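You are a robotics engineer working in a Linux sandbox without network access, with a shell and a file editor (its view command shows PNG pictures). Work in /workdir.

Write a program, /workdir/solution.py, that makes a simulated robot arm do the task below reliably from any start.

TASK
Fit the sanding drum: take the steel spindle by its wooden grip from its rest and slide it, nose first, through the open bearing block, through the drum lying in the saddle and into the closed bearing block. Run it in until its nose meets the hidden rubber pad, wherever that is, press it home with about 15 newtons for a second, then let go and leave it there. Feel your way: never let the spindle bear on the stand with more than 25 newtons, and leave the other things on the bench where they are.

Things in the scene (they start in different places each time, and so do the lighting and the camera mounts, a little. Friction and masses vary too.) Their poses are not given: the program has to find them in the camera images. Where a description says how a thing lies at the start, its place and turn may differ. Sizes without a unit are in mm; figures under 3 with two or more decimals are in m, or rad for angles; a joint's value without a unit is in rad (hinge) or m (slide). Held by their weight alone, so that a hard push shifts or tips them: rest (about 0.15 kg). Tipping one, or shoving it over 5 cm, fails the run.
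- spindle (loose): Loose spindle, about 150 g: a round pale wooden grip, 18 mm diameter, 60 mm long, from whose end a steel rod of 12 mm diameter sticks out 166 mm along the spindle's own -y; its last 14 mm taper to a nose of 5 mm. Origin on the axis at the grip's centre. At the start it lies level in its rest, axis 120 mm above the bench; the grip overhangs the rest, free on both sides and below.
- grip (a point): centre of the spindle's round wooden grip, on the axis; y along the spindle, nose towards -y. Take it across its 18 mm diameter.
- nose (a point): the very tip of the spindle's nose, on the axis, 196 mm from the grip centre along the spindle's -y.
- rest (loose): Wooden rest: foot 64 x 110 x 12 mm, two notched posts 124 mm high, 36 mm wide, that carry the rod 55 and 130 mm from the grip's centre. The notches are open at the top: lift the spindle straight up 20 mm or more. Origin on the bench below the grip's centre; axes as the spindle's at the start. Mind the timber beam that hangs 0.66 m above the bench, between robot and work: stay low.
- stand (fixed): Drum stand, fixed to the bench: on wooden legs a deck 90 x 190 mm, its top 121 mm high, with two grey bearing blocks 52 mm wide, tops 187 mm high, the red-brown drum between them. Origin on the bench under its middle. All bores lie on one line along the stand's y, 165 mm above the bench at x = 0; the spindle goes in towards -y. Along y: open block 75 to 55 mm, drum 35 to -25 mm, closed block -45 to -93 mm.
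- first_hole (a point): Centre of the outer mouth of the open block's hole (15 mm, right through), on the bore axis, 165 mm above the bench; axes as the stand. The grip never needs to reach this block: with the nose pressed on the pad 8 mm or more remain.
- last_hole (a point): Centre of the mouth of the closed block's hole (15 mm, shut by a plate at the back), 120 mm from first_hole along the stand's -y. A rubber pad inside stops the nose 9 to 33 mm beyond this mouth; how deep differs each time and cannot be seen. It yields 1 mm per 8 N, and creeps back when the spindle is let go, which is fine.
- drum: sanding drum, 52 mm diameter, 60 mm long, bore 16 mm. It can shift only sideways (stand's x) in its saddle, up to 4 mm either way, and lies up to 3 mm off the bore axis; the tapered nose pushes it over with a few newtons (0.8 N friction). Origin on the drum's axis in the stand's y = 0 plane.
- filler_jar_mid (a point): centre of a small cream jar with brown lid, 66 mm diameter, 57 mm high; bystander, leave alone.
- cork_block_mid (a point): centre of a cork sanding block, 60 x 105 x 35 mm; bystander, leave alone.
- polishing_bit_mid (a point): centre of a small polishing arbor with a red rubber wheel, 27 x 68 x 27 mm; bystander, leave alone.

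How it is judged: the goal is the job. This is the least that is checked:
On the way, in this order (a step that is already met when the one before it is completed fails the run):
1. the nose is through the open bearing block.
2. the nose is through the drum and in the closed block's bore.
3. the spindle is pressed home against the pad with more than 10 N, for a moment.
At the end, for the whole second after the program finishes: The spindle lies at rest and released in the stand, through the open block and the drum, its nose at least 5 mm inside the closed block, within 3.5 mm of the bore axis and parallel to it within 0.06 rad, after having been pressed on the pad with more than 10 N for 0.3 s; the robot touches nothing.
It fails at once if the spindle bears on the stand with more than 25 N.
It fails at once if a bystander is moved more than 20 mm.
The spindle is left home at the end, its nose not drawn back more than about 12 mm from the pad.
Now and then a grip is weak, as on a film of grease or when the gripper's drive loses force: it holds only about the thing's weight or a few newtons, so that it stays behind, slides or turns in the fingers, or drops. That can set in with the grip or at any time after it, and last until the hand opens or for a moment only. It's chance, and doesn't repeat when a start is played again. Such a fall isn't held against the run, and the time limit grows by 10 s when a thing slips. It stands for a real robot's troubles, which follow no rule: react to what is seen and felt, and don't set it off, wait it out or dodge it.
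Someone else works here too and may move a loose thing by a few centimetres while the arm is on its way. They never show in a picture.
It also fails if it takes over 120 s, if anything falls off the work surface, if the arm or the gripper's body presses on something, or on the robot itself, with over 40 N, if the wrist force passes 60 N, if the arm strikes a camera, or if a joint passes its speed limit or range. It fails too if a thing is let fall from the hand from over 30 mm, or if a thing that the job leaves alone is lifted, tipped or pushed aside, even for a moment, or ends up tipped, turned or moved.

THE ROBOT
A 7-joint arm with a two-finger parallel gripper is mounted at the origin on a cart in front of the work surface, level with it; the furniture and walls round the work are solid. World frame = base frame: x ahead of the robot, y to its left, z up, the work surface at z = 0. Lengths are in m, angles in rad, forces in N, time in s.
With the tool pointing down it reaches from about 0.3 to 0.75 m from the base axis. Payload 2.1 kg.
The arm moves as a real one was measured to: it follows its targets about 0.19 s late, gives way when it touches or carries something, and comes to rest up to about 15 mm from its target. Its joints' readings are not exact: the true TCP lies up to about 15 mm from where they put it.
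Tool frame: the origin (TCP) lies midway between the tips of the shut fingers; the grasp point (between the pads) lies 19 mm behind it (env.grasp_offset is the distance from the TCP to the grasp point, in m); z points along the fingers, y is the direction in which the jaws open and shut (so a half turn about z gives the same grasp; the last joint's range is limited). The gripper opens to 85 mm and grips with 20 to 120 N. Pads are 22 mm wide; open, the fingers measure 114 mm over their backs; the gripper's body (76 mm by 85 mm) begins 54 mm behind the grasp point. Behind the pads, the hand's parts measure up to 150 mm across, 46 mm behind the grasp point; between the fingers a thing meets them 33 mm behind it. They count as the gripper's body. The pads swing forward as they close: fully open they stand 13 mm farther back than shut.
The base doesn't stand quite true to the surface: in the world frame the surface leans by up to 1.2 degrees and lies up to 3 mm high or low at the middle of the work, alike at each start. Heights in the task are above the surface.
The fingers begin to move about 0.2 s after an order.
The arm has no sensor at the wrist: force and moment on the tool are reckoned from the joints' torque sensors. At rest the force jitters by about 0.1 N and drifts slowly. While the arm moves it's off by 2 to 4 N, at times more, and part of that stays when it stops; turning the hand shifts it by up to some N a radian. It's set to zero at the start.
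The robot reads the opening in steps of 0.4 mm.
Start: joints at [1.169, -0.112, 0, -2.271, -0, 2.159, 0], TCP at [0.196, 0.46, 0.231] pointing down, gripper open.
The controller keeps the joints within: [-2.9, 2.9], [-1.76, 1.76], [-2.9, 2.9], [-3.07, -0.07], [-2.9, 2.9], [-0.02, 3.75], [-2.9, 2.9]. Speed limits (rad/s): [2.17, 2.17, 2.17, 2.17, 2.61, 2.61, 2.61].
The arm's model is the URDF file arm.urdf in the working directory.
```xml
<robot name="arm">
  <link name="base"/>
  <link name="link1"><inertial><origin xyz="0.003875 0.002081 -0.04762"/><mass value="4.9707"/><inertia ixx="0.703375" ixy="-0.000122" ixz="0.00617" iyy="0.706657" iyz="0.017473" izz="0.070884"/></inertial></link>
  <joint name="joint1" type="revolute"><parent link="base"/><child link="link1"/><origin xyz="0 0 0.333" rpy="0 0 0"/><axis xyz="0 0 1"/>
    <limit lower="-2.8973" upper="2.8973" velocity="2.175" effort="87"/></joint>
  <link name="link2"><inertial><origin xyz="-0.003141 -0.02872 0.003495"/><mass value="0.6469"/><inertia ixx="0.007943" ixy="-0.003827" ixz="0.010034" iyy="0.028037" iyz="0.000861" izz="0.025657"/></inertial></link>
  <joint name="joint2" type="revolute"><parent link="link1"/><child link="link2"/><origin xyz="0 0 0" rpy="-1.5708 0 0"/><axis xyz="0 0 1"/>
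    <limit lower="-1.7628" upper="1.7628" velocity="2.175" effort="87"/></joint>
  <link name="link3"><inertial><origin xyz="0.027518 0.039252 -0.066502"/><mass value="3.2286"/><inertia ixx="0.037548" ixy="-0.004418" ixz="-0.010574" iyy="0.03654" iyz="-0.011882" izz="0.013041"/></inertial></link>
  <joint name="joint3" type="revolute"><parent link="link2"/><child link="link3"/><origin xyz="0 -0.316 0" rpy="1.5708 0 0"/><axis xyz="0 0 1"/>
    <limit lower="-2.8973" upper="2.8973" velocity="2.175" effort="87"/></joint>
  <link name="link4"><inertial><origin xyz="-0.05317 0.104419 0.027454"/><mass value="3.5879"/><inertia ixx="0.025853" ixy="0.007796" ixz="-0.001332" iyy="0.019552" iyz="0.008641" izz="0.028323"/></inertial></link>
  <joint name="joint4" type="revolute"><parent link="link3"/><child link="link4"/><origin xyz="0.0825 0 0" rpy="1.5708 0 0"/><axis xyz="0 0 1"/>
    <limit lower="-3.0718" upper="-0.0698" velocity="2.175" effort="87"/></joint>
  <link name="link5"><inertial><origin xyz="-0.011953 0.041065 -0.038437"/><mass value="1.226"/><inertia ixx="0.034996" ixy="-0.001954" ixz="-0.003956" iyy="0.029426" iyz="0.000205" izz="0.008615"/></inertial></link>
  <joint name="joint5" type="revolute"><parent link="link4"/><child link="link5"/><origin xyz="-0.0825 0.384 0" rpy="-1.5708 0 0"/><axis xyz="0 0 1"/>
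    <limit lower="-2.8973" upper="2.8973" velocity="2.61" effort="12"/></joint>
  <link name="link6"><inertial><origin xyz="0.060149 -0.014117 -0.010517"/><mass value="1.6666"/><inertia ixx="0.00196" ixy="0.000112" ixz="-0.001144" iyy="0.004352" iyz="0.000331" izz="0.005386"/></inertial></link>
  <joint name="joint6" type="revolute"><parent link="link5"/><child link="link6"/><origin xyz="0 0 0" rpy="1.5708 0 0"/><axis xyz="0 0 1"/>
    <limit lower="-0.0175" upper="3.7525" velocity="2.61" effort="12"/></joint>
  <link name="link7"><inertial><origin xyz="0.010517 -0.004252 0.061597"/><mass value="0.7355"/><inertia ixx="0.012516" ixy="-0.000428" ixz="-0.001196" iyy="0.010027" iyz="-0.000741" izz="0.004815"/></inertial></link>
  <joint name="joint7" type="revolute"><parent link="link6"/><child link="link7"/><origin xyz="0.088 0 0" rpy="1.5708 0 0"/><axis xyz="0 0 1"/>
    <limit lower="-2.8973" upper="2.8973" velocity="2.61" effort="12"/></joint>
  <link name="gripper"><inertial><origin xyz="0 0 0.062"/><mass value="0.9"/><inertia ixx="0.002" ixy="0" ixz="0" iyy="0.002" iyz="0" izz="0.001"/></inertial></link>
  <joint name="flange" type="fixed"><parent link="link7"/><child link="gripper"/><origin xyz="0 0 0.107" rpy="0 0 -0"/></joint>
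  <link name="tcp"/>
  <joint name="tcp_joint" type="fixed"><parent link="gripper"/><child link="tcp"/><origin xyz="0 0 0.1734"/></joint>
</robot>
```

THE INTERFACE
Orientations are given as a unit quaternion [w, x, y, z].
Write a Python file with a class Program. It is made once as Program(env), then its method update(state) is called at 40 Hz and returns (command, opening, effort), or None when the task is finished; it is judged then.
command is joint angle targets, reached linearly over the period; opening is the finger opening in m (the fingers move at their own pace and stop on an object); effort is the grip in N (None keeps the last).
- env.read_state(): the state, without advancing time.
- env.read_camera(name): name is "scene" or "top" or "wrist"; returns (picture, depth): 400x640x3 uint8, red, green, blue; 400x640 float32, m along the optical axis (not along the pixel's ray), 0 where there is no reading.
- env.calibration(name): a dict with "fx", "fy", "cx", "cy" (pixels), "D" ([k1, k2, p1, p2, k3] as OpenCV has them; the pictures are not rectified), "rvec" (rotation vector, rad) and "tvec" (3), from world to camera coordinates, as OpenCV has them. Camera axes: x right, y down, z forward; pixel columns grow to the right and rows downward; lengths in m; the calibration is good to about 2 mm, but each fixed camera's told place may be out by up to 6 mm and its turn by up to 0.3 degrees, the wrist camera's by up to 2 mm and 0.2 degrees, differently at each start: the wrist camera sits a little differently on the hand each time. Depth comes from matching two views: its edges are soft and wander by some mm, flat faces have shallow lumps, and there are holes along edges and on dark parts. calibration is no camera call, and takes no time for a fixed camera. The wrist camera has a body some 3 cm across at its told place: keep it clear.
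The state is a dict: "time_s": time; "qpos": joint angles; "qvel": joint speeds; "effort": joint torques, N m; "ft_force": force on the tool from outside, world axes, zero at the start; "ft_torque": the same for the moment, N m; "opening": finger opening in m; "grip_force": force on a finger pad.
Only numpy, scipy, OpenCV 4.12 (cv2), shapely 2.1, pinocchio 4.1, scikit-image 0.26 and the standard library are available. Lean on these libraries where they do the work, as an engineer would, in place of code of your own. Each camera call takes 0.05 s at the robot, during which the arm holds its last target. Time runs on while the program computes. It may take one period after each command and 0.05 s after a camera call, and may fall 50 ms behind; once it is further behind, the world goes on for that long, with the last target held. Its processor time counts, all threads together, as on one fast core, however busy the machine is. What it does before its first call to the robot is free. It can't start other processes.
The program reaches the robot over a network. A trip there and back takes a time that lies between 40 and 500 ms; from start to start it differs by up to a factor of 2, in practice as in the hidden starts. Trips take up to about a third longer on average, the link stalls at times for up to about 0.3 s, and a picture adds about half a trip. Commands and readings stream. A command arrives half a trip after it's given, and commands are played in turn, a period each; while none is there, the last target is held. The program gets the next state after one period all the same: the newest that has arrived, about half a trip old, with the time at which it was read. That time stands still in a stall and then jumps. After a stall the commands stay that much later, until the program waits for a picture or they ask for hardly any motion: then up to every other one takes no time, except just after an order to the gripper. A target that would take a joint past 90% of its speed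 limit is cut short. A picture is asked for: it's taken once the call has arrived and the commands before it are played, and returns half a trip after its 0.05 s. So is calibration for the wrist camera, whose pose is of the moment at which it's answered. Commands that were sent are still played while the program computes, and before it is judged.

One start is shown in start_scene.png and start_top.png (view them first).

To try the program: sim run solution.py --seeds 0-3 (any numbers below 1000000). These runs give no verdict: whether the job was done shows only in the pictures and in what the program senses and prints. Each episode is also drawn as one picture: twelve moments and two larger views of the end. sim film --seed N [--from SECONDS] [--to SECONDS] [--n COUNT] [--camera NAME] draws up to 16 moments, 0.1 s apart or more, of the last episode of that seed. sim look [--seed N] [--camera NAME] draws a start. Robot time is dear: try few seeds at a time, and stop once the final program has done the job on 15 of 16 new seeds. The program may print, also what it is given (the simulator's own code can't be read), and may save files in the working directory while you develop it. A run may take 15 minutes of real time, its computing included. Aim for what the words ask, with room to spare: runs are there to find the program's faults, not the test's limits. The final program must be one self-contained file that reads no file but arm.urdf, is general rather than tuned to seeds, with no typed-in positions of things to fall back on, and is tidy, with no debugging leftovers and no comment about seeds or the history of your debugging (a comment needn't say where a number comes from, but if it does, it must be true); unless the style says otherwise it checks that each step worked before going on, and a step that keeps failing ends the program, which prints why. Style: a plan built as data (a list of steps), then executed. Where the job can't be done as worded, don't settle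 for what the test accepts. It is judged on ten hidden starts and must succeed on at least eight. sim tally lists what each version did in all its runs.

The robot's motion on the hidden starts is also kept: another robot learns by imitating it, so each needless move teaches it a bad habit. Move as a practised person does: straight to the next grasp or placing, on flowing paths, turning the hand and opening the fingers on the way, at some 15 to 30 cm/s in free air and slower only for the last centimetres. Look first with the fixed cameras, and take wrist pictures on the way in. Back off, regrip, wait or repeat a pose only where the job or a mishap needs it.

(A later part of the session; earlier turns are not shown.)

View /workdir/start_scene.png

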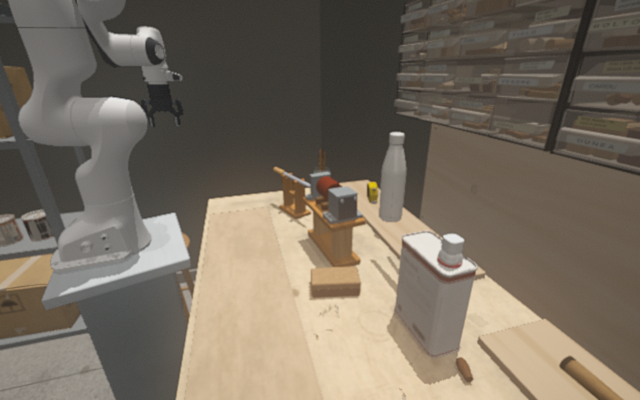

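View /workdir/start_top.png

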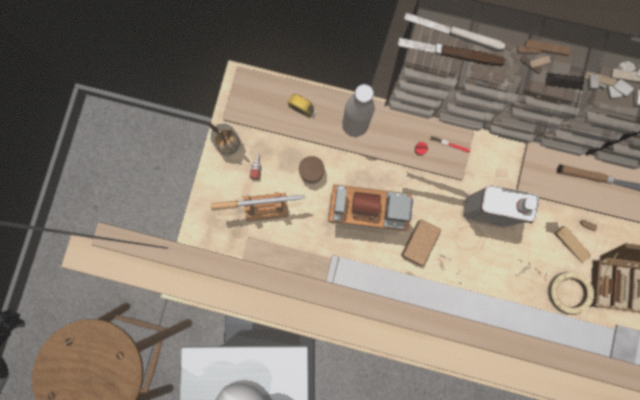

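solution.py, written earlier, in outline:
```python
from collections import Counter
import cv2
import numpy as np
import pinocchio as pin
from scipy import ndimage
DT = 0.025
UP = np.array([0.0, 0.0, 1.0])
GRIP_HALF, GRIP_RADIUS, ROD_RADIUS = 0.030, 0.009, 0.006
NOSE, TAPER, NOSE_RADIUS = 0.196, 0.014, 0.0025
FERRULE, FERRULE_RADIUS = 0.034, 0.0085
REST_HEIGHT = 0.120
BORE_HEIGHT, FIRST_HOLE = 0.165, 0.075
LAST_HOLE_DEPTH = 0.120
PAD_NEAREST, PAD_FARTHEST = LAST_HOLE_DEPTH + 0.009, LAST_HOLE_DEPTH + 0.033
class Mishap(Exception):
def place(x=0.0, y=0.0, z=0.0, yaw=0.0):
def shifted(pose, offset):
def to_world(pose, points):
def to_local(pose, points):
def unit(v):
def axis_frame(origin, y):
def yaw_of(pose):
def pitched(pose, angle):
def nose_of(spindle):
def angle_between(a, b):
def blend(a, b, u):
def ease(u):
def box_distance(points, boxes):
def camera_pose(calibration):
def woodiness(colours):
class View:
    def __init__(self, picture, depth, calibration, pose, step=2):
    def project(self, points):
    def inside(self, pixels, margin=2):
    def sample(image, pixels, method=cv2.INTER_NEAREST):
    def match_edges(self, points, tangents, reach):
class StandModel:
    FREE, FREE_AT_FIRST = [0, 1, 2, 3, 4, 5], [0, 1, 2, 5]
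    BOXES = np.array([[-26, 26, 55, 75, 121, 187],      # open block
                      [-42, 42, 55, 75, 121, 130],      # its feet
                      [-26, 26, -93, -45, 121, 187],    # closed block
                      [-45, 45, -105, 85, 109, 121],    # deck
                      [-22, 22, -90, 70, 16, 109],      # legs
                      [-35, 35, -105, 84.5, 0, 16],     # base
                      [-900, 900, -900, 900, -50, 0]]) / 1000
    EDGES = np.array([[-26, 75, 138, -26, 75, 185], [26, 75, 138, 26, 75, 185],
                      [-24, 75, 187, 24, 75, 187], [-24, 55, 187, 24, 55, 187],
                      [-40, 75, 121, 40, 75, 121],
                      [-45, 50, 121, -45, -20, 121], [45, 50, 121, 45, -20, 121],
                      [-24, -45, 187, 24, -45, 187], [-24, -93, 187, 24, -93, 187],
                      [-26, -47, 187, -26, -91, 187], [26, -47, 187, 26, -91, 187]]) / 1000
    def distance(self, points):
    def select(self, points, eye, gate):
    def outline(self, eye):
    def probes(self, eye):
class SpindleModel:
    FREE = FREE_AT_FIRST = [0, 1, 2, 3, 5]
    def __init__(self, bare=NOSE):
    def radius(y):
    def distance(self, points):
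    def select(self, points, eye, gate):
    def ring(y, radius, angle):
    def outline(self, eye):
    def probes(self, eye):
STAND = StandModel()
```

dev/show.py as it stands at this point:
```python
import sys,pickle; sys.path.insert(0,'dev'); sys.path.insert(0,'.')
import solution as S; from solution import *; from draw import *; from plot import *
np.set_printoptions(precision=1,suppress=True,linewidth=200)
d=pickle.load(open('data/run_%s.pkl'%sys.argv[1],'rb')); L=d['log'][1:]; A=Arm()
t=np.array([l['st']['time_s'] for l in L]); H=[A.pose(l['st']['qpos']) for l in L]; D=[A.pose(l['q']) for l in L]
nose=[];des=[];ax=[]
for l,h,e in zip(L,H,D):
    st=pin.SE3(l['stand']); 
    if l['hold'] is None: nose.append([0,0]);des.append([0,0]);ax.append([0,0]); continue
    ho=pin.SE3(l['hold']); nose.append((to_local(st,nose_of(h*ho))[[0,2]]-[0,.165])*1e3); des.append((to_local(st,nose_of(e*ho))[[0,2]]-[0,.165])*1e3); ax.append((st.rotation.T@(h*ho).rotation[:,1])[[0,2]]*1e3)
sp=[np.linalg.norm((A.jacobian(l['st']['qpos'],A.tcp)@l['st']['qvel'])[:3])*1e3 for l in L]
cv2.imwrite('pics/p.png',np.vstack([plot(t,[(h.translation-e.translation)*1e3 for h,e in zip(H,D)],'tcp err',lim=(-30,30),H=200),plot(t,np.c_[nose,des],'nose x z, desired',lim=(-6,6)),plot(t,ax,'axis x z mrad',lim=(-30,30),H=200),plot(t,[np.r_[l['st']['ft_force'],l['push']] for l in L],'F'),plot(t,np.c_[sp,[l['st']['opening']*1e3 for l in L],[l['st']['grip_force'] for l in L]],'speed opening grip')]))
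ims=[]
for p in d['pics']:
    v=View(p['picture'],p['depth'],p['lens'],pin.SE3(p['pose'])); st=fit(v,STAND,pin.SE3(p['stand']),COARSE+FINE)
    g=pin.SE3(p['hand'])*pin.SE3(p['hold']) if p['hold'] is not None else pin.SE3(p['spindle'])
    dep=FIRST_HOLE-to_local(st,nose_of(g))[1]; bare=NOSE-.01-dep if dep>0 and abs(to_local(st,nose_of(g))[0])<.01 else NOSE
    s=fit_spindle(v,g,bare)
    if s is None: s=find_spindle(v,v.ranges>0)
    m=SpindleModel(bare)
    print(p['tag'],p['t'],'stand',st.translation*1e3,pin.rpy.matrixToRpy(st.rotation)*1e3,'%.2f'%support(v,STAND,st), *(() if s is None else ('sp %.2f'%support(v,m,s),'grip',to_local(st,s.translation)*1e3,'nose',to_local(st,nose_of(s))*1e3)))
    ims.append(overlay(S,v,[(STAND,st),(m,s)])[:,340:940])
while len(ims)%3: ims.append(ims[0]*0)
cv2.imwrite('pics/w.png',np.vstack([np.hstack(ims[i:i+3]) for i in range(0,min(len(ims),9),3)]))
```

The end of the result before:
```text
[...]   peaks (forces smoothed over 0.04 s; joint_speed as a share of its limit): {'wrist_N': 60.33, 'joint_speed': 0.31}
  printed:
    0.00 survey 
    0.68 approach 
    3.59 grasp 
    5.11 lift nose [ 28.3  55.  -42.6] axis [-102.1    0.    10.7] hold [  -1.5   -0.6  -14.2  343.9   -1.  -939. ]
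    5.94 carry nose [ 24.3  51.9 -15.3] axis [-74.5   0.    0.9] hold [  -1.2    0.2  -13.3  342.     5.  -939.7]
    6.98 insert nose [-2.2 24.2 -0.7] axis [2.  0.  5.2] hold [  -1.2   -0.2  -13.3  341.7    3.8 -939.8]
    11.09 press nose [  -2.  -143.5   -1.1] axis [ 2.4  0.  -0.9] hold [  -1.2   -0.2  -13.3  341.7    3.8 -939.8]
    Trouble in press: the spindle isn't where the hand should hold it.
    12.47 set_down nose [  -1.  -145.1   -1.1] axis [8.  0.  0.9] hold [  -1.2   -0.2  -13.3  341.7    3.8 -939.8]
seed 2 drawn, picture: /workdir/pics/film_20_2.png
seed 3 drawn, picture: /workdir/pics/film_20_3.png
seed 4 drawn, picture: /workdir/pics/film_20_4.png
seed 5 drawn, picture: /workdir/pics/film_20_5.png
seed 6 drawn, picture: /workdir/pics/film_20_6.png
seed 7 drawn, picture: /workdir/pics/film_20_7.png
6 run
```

```bash
cd /workdir; sed -i "s/else pin.SE3(p\['spindle'\])/else pin.SE3(p['spindle'] if p['spindle'] is not None else np.eye(4))/" dev/show.py; python dev/show.py 14682; cp pics/w.png pics/w0.png; python dev/show.py 17574; sim film --seed 4 --from 7 --to 17 --n 16 --camera scene
```

View /workdir/pics/w0.png

View /workdir/pics/p.png

View /workdir/pics/film_20_4.png

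View /workdir/pics/film_20_7.png

```text
approach 3.2667 stand [ 467.  -215.4   -3. ] [23.8 -6.2 22.8] 0.88 sp 0.82 grip [-53.6 388.2 118.2] nose [ 71.6 237.4 117.8]
lift 5.9917 stand [ 464.3 -218.2   -3.3] [21.8 -2.5 18.8] 0.73 sp 0.79 grip [-55.3 388.1 149.3] nose [ 71.1 238.3 146.2]
carry 7.7917 stand [ 468.4 -223.7    2.5] [  4.7 -13.4  29.7] 0.84 sp 0.63 grip [  2.9 298.8 163.7] nose [ -0.2 102.8 161.2]
carry 8.2667 stand [ 468.6 -223.3    2.6] [  7.9 -14.9  30.1] 0.84 sp 0.60 grip [  2.  298.8 162.9] nose [ -0.2 102.8 160.7]
set_down 12.8083 stand [ 468.3 -223.7    4.8] [  1.  -12.2  29.7] 0.00 sp 0.98 grip [109.6 306.9   9.3] nose [  1.4 143.6   5.3]
open_fingers 15.2083 stand [ 468.3 -223.7    4.2] [  3.3 -13.   29.7] 0.00 sp 1.00 grip [108.8 307.8   9. ] nose [  1.4 144.    5.5]
lift 18.3167 stand [ 468.5 -223.5    5.9] [  1.1 -14.   29.5] 0.00 sp 1.00 grip [110.3 309.  147.9] nose [  3.7 144.7 140.2]
approach 20.0667 stand [ 468.3 -223.7    4.3] [  4.5 -14.6  29.7] 0.00 sp 1.00 grip [111.9 313.    8.9] nose [  6.3 148.    5.5]
open_fingers 22.6417 stand [ 468.3 -223.7    4.7] [  1.3 -13.   29.7] 0.00 sp 0.99 grip [113.2 313.8   9.3] nose [  6.9 149.2   5.4]
open_fingers 24.9583 stand [ 468.3 -223.7    4.3] [  3.1 -13.2  29.7] 0.00 sp 0.98 grip [113.  314.3   9. ] nose [  7.  149.5   5.4]
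approach 4.0 stand [ 448.9 -333.9    3.9] [  7.4 -11.3 -58.5] 0.80 sp 0.81 grip [ 45.3 385.5 119.3] nose [ 16.2 191.7 119.3]
lift 6.5917 stand [ 445.1 -335.     3.9] [  5.   -6.8 -52.9] 0.86 sp 0.72 grip [ 49.  386.8 150.9] nose [ 17.8 193.3 150.2]
carry 8.0833 stand [ 444.4 -331.4    0.2] [ 10.6  -4.3 -64.2] 0.83 sp 0.77 grip [ -5.2 293.3 166.7] nose [ -2.3  97.4 166.7]
press 13.75 stand [ 440.5 -333.9   -0.2] [  7.4  -0.3 -60.6] 0.90 sp 0.77 grip [  2.2 124.8 163.7] nose [  1.9 -71.2 165.2]
release 16.2 stand [ 442.3 -334.1   -0.3] [  7.8  -4.1 -58.5] 0.96 sp 0.76 grip [ -1.2 128.2 163.2] nose [  2.9 -67.7 163.5]
picture: /workdir/pics/part_0_4.png
```

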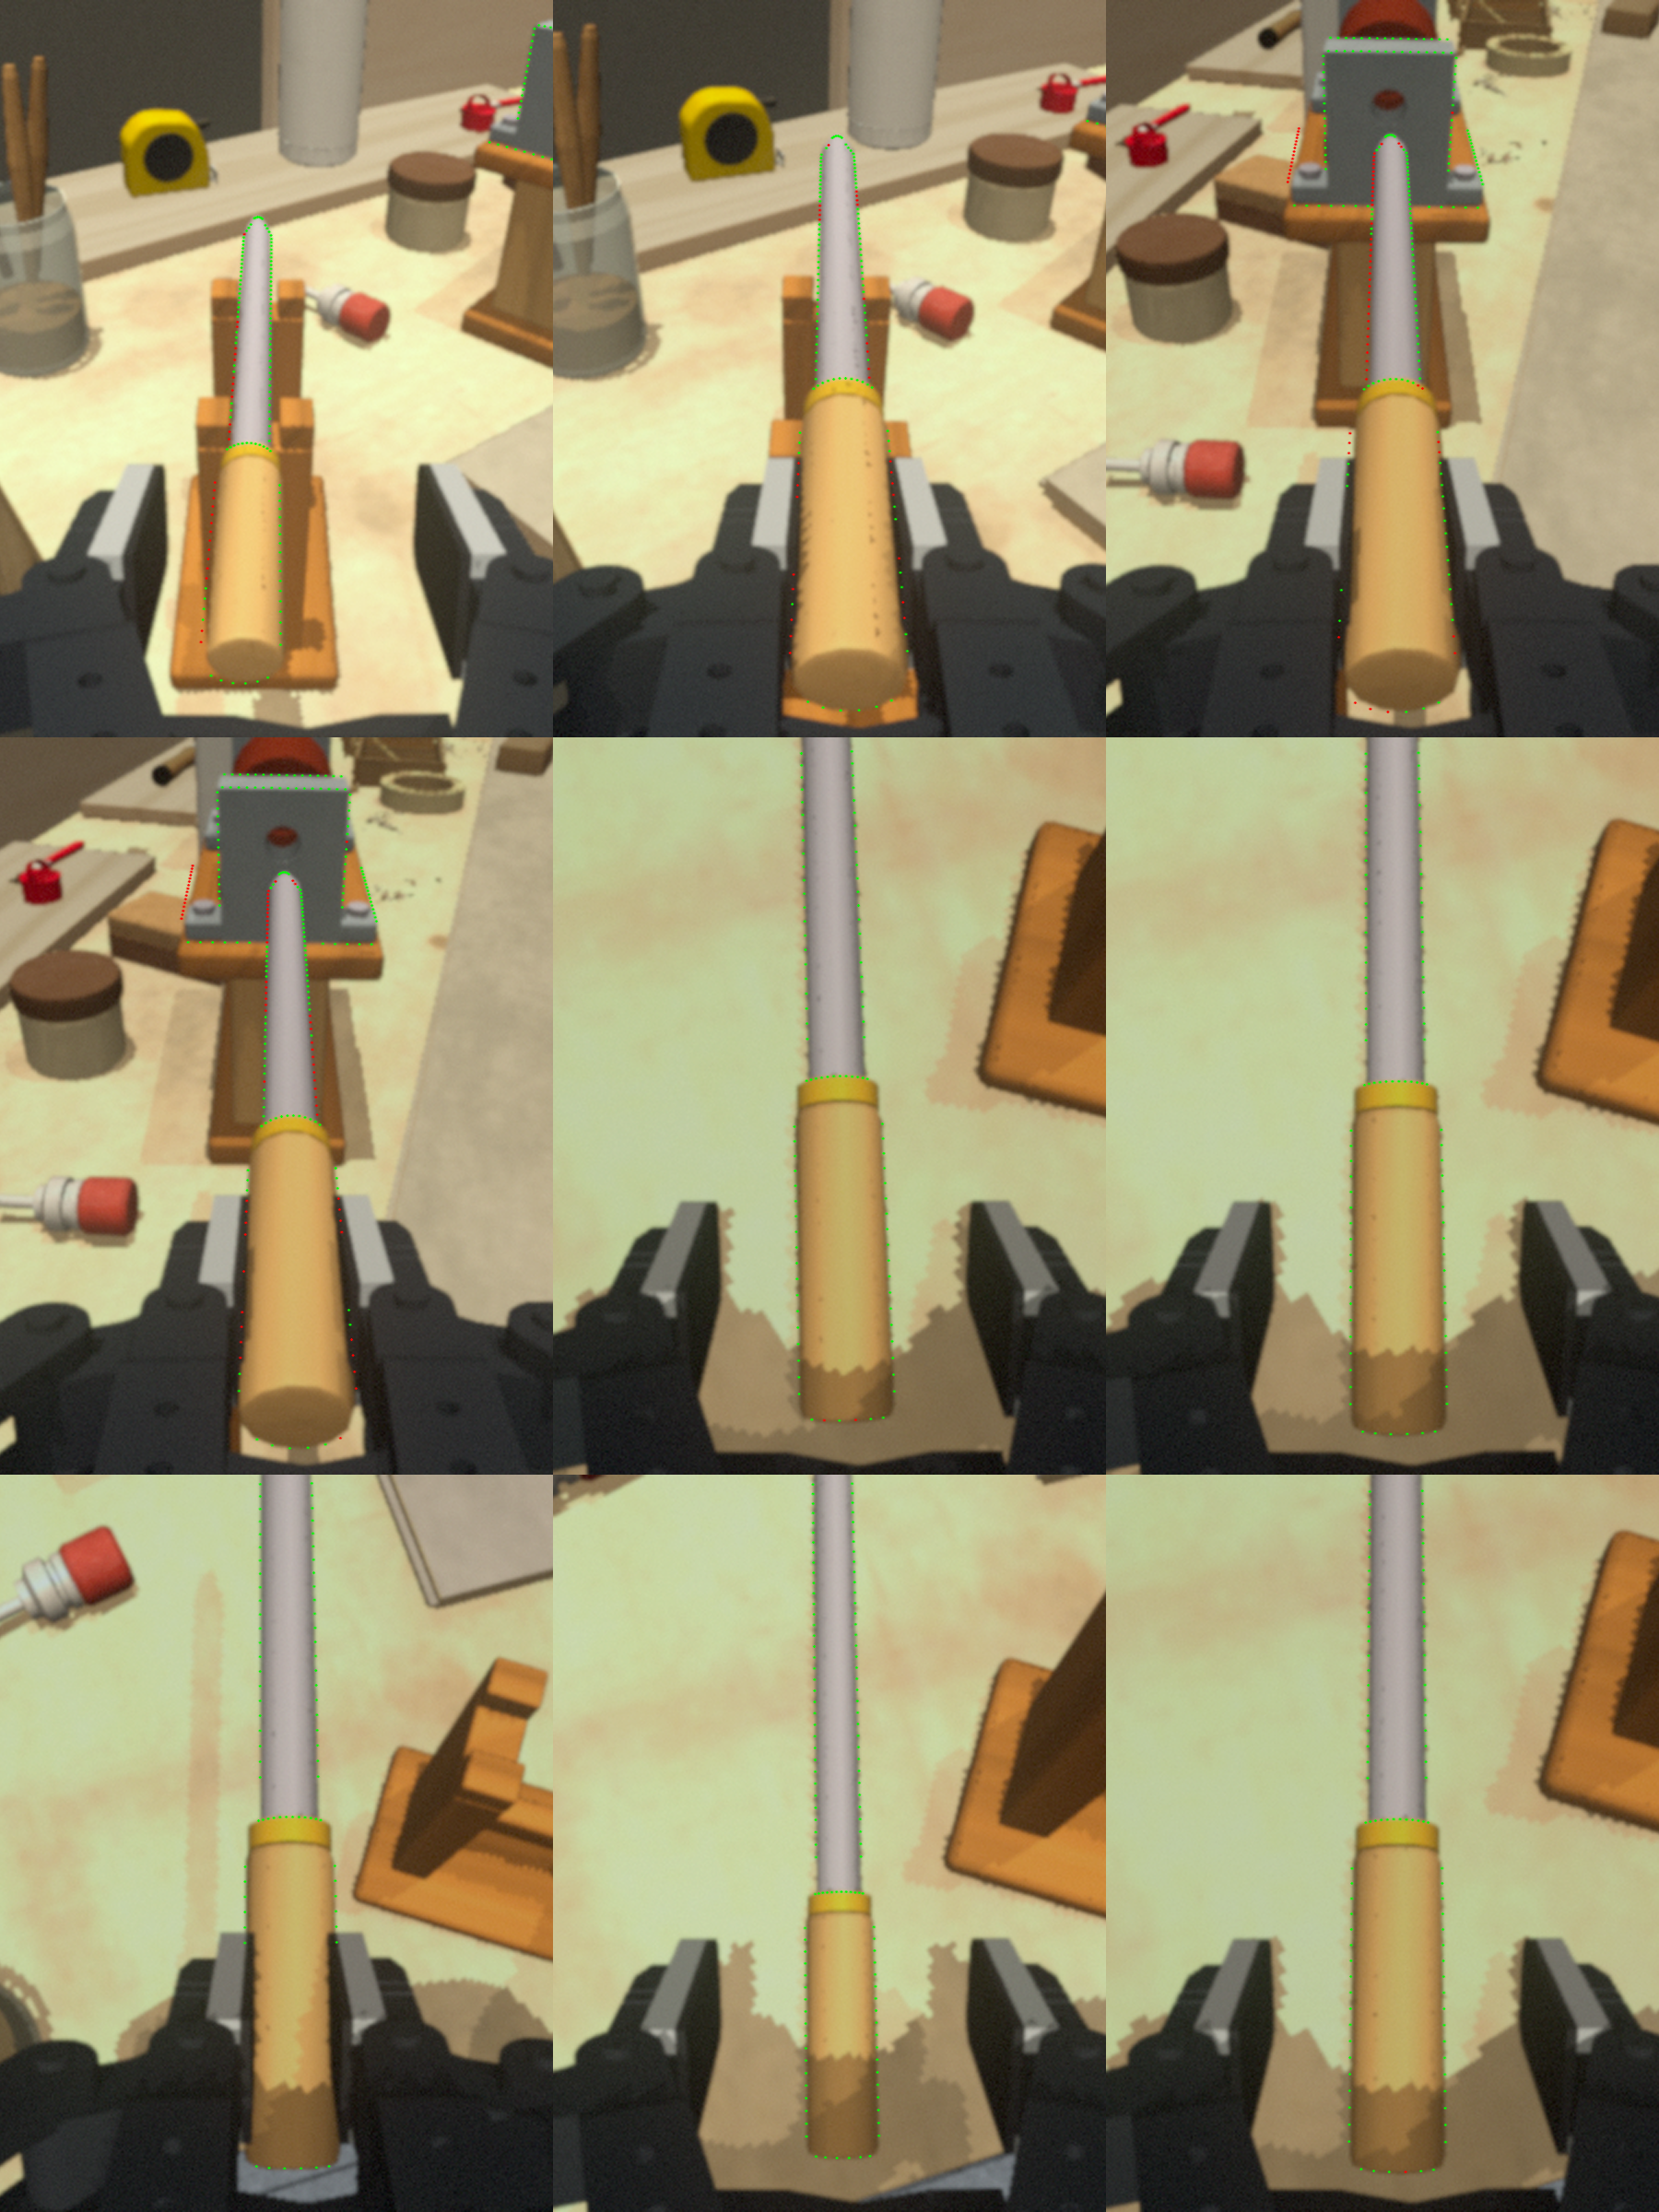

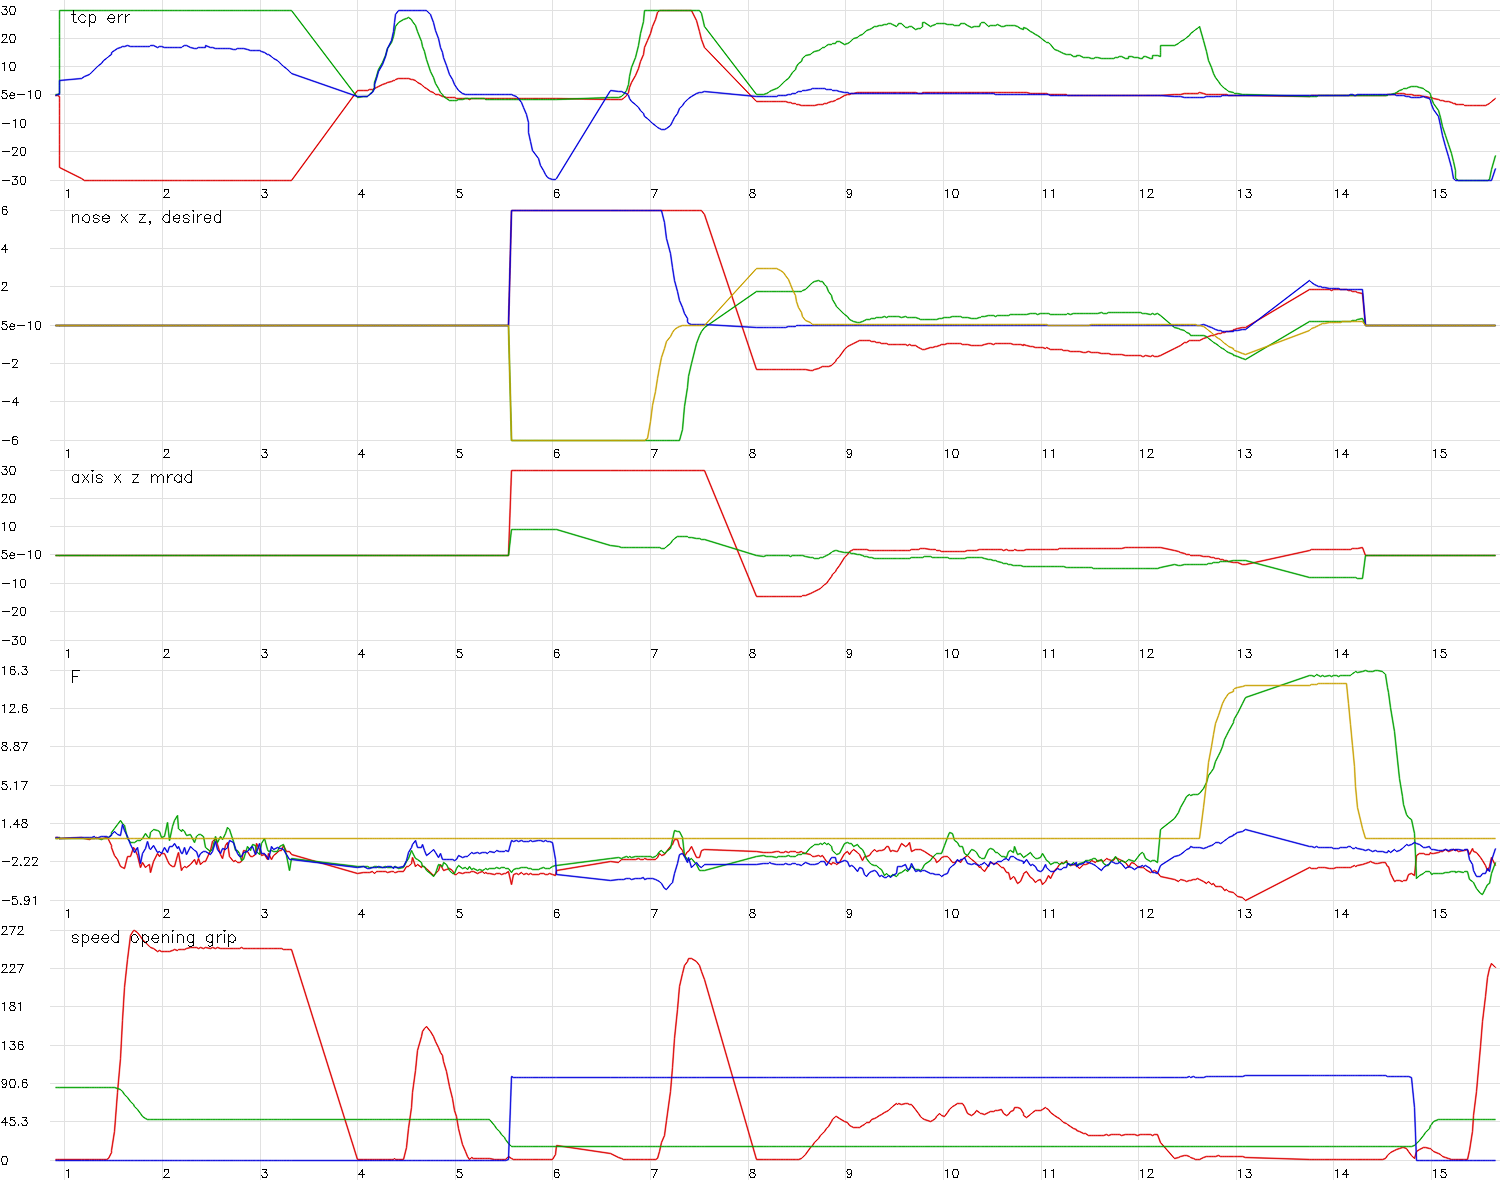

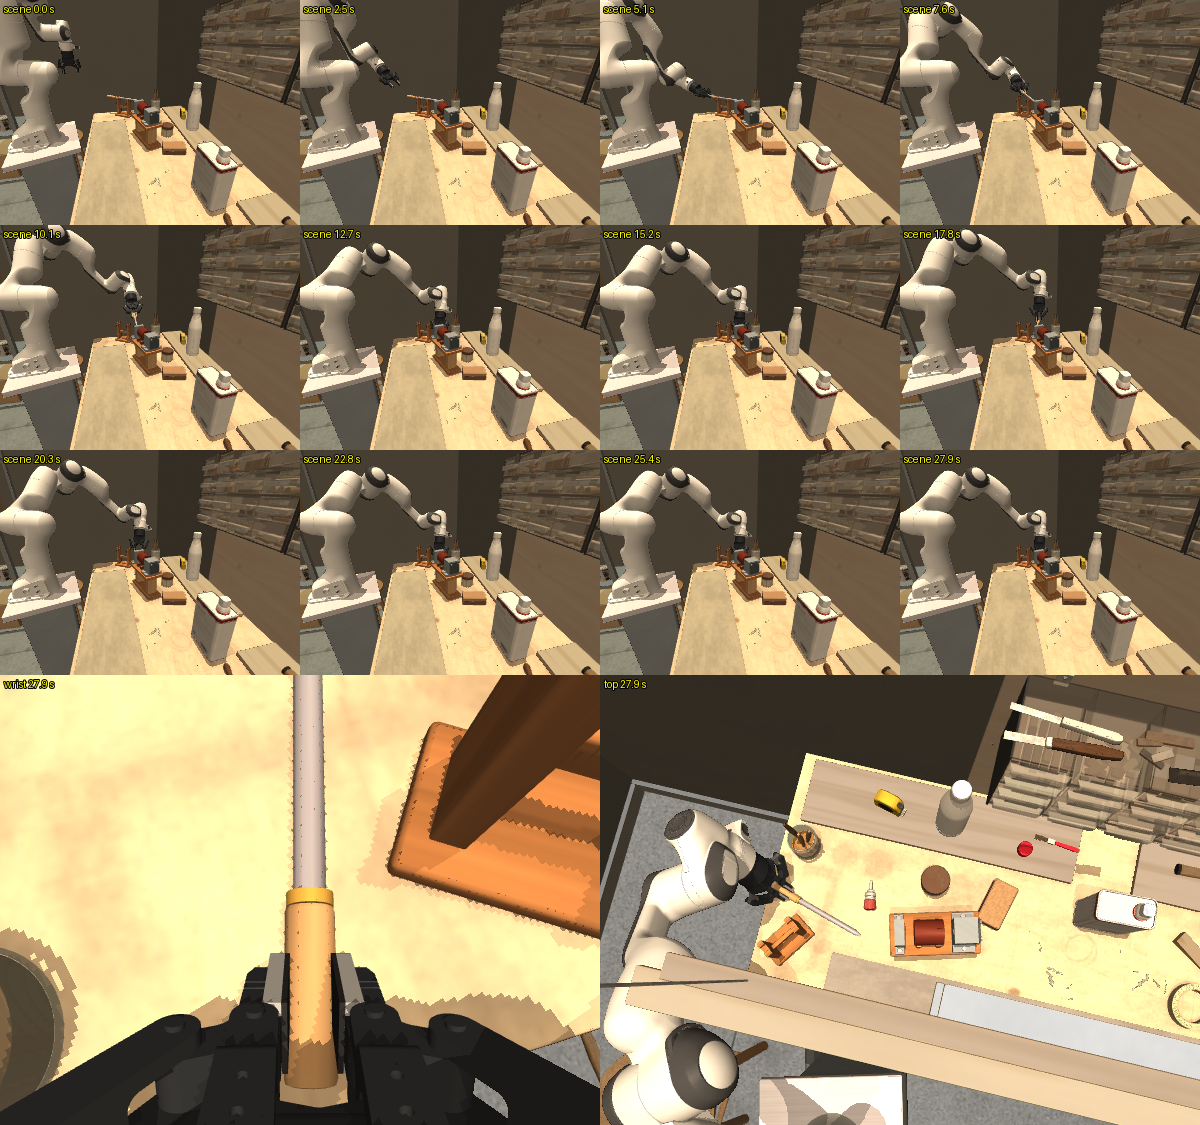

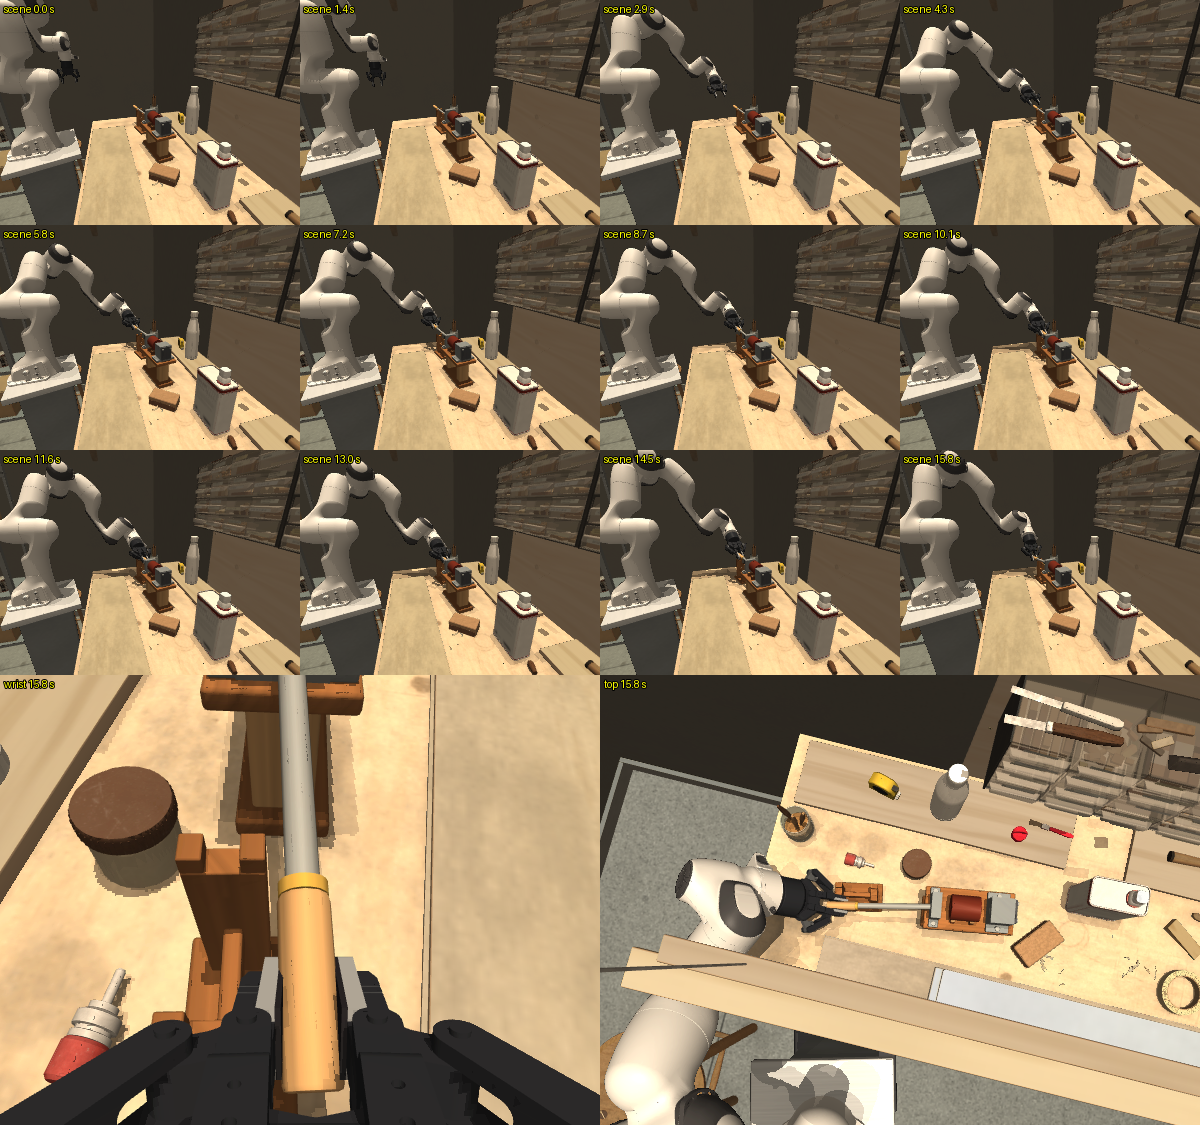

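```bash
cd /workdir; cat > dev/t3.py <<'E'
import sys,pickle,glob; sys.path.insert(0,'dev'); sys.path.insert(0,'.')
from solution import *
np.set_printoptions(precision=1,suppress=True,linewidth=200)
A=Arm(); true={'14995':15.46,'13836':18.48,'14794':17.13,'14729':15.55,'17574':19.28}
for k,tr in true.items():
    d=pickle.load(open(f'data/run_{k}.pkl','rb')); L=d['log']
    i=max(j for j,l in enumerate(L) if l['tag']=='press'); l=L[i]; q=l['st']['qpos']; J=A.jacobian(q,A.flange)
    K=A.JOINT_STIFFNESS+J.T@A.FLANGE_STIFFNESS@J
    i0=min(j for j,l in enumerate(L) if l['tag']=='insert'); i1=min(j for j,l in enumerate(L) if l['tag']=='press')
    hd=np.sign(L[i1-5]['q']-L[i1-10]['q']); mv=(q-L[i1]['st']['qpos'])*1e3
    F=np.array([x['st']['ft_force'] for x in L]); op=np.array([x['st']['opening'] for x in L]); i2=i+np.argmax(op[i:]>.026)
    print(k,tr,'rel start',F[i]-F[i0],'rel moving',F[i]-np.median(F[i1-60:i1-25],0),'rel after',F[i]-F[i2+3],'\n   heading',hd,'moved',mv,'err',(l['q']-q)*1e3)
res={}
for f in sorted(glob.glob('data/run_*.pkl')):
  for p in pickle.load(open(f,'rb'))['pics']:
    v=View(p['picture'],p['depth'],p['lens'],pin.SE3(p['pose'])); st=fit(v,STAND,pin.SE3(p['stand']),COARSE+FINE)
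    if support(v,STAND,st)<.5: continue
    o,t=STAND.outline(None); o=to_world(st,o); seen,n,fo,w=v.match_edges(o,t@st.rotation.T,4); e=((fo-v.project(o)[0])*n).sum(1); e[~seen|(w<.3)]=np.nan
    import warnings; warnings.simplefilter('ignore')
    print(f[9:14],p['tag'][:6].ljust(7),np.nanmedian(e.reshape(-1,16),1))
E
python dev/t3.py
```

```text
14995 15.46 rel start [ 0.1 16.1  0.4] rel moving [-1.  14.2  1.5] rel after [ 0.2 15.4 -1. ] 
   heading [-1. -1. -1. -1. -1.  1.  1.] moved [ -0.7 -11.9  -3.2 -12.2  -7.9   8.3   9.2] err [ 0.   0.1  0.   0.1  0.1 -0.  -0.7]
13836 18.48 rel start [ 1.2 16.8  0.3] rel moving [ 0.1 17.7  2.2] rel after [-1.1 18.4  0.6] 
   heading [-1.  1. -1. -1. -1.  1.  1.] moved [-3.   9.  -0.7 -3.1 -8.2  7.1 16.6] err [-0.  -0.4 -0.  -0.   0.  -0.  -0.7]
14794 17.13 rel start [-1.5 18.3  0.6] rel moving [-0.8 16.5  0.5] rel after [-0.5 16.2 -1.1] 
   heading [-1.  1. -1. -1. -1.  1.  1.] moved [ 0.3  4.1 -3.2 -6.7 -6.7  9.8 12. ] err [-0.  -0.1  0.   0.1  0.  -0.1 -0.2]
14729 15.55 rel start [ 2.2 17.  -0.6] rel moving [ 1.8 15.6 -2. ] rel after [ 1.5 15.9 -2.3] 
   heading [-1. -1. -1. -1. -1.  1.  1.] moved [ 0.2 -9.6 -2.3 -9.7 -9.2  6.3  7. ] err [ 0.   0.1  0.   0.1  0.1 -0.1 -0.2]
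17574 19.28 rel start [-1.5 17.4  1.6] rel moving [-0.5 17.9  1.7] rel after [-1.4 19.   0. ] 
   heading [-1.  1. -1. -1. -1.  1.  1.] moved [-2.3  4.2 -2.  -4.7 -9.5 10.  15.1] err [-0.  -0.1  0.   0.1  0.1 -0.1 -0.3]
13836 approa  [-0.2  0.1  0.  -0.5 -0.1  0.3  0.6  nan  nan  nan  nan]
13836 lift    [-0.2  0.1 -0.1  0.1 -0.2 -0.1  0.6  nan  nan  nan  nan]
13836 carry   [-0.2  0.3  0.2 -0.3 -0.4  1.6 -0.2  nan  nan  nan  nan]
13836 press   [-0.1  0.2  0.3 -0.2 -1.9  2.5 -0.5  0.1 -0.   0.   1.1]
13836 releas  [-0.2  0.2  0.3 -0.4 -0.5  1.1 -0.6 -0.   0.  -0.2  2.1]
14314 approa  [-0.1  0.4  0.2 -0.6 -0.3  1.3 -0.2 -0.   nan  0.5  nan]
14314 lift    [-0.1  1.1  0.3 -0.6 -0.3 -0.   0.1  nan  nan  nan  nan]
14682 approa  [-0.1  0.1  1.   0.1 -0.3 -0.3  nan  0.4  nan -0.   nan]
14682 lift    [-0.3 -0.   1.5  nan  0.1 -0.1  nan  nan  nan  nan  nan]
14682 carry   [ 0.2 -0.4  0.7  0.1 -0.5  0.1 -2.4  nan  nan  nan  nan]
14682 carry   [ 0.3 -0.3  0.8  0.3 -0.3  0.1 -2.5  nan  nan  nan  nan]
14729 approa  [-1.5 -0.1  0.7 -0.3 -0.1  0.2 -0.8  nan  nan  nan  nan]
14729 lift    [ 0.4 -0.1  0.7 -0.3 -0.1  0.2  0.7  nan  nan  nan  nan]
14729 carry   [ 0.5 -0.3  0.5 -0.3 -0.2  1.5 -0.6  nan  nan  nan  nan]
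14729 press   [ 0.4 -0.3  0.1 -0.7 -0.3  2.2 -1.   0.2 -0.3  0.3 -0.1]
14729 releas  [ 0.3 -0.5  0.7 -0.2 -0.   0.6 -1.3  0.3 -0.4  0.1 -0.2]
14794 approa  [-0.2  1.4  0.7 -0.1 -0.2  0.8  0.   nan  nan  nan  nan]
14794 lift    [-0.5  0.6  nan  nan  0.2  1.4  0.1  nan  nan  nan  nan]
14794 carry   [ 0.1 -0.3  0.6  0.  -0.2  0.  -2.6  nan  nan  nan  nan]
14794 press   [ 0.2 -0.5  0.3 -0.4 -0.   0.6 -2.4  0.2  0.  -0.5  0. ]
14794 releas  [ 0.2 -0.5  0.8 -0.2 -0.4  0.3 -1.4  0.2 -0.2  0.1 -0.1]
14995 approa  [-1.5  0.5  0.6  0.  -0.1 -0.5  1.3  0.4 -0.2  0.2 -0.4]
14995 lift    [-0.1 -0.1  0.6  0.1 -0.1  0.6 -1.8  0.4  nan -0.4  nan]
14995 carry   [ 0.3 -0.2  0.5  0.1  0.   0.3 -2.2  nan  nan  nan  nan]
14995 releas  [ 0.8 -0.1  0.4 -0.2 -0.3  1.1 -1.   0.2  0.1  0.  -0.2]
17574 approa  [-1.4  0.3  nan  nan -0.1  0.   0.1  nan  nan  nan  nan]
17574 lift    [-0.4  1.3  nan  nan -0.1  nan  0.4  nan  nan  nan  nan]
17574 carry   [ 0.1 -0.1  0.3 -0.4 -0.   1.7 -0.3  nan  nan  nan  nan]
17574 press   [ 0.2 -0.   0.1 -0.6 -0.6  2.3 -0.4  0.1 -0.  -0.3  0.5]
17574 releas  [ 0.2 -0.1  0.3 -0.6 -0.2  1.  -0.4  0.1 -0.1 -0.6  0.2]
```

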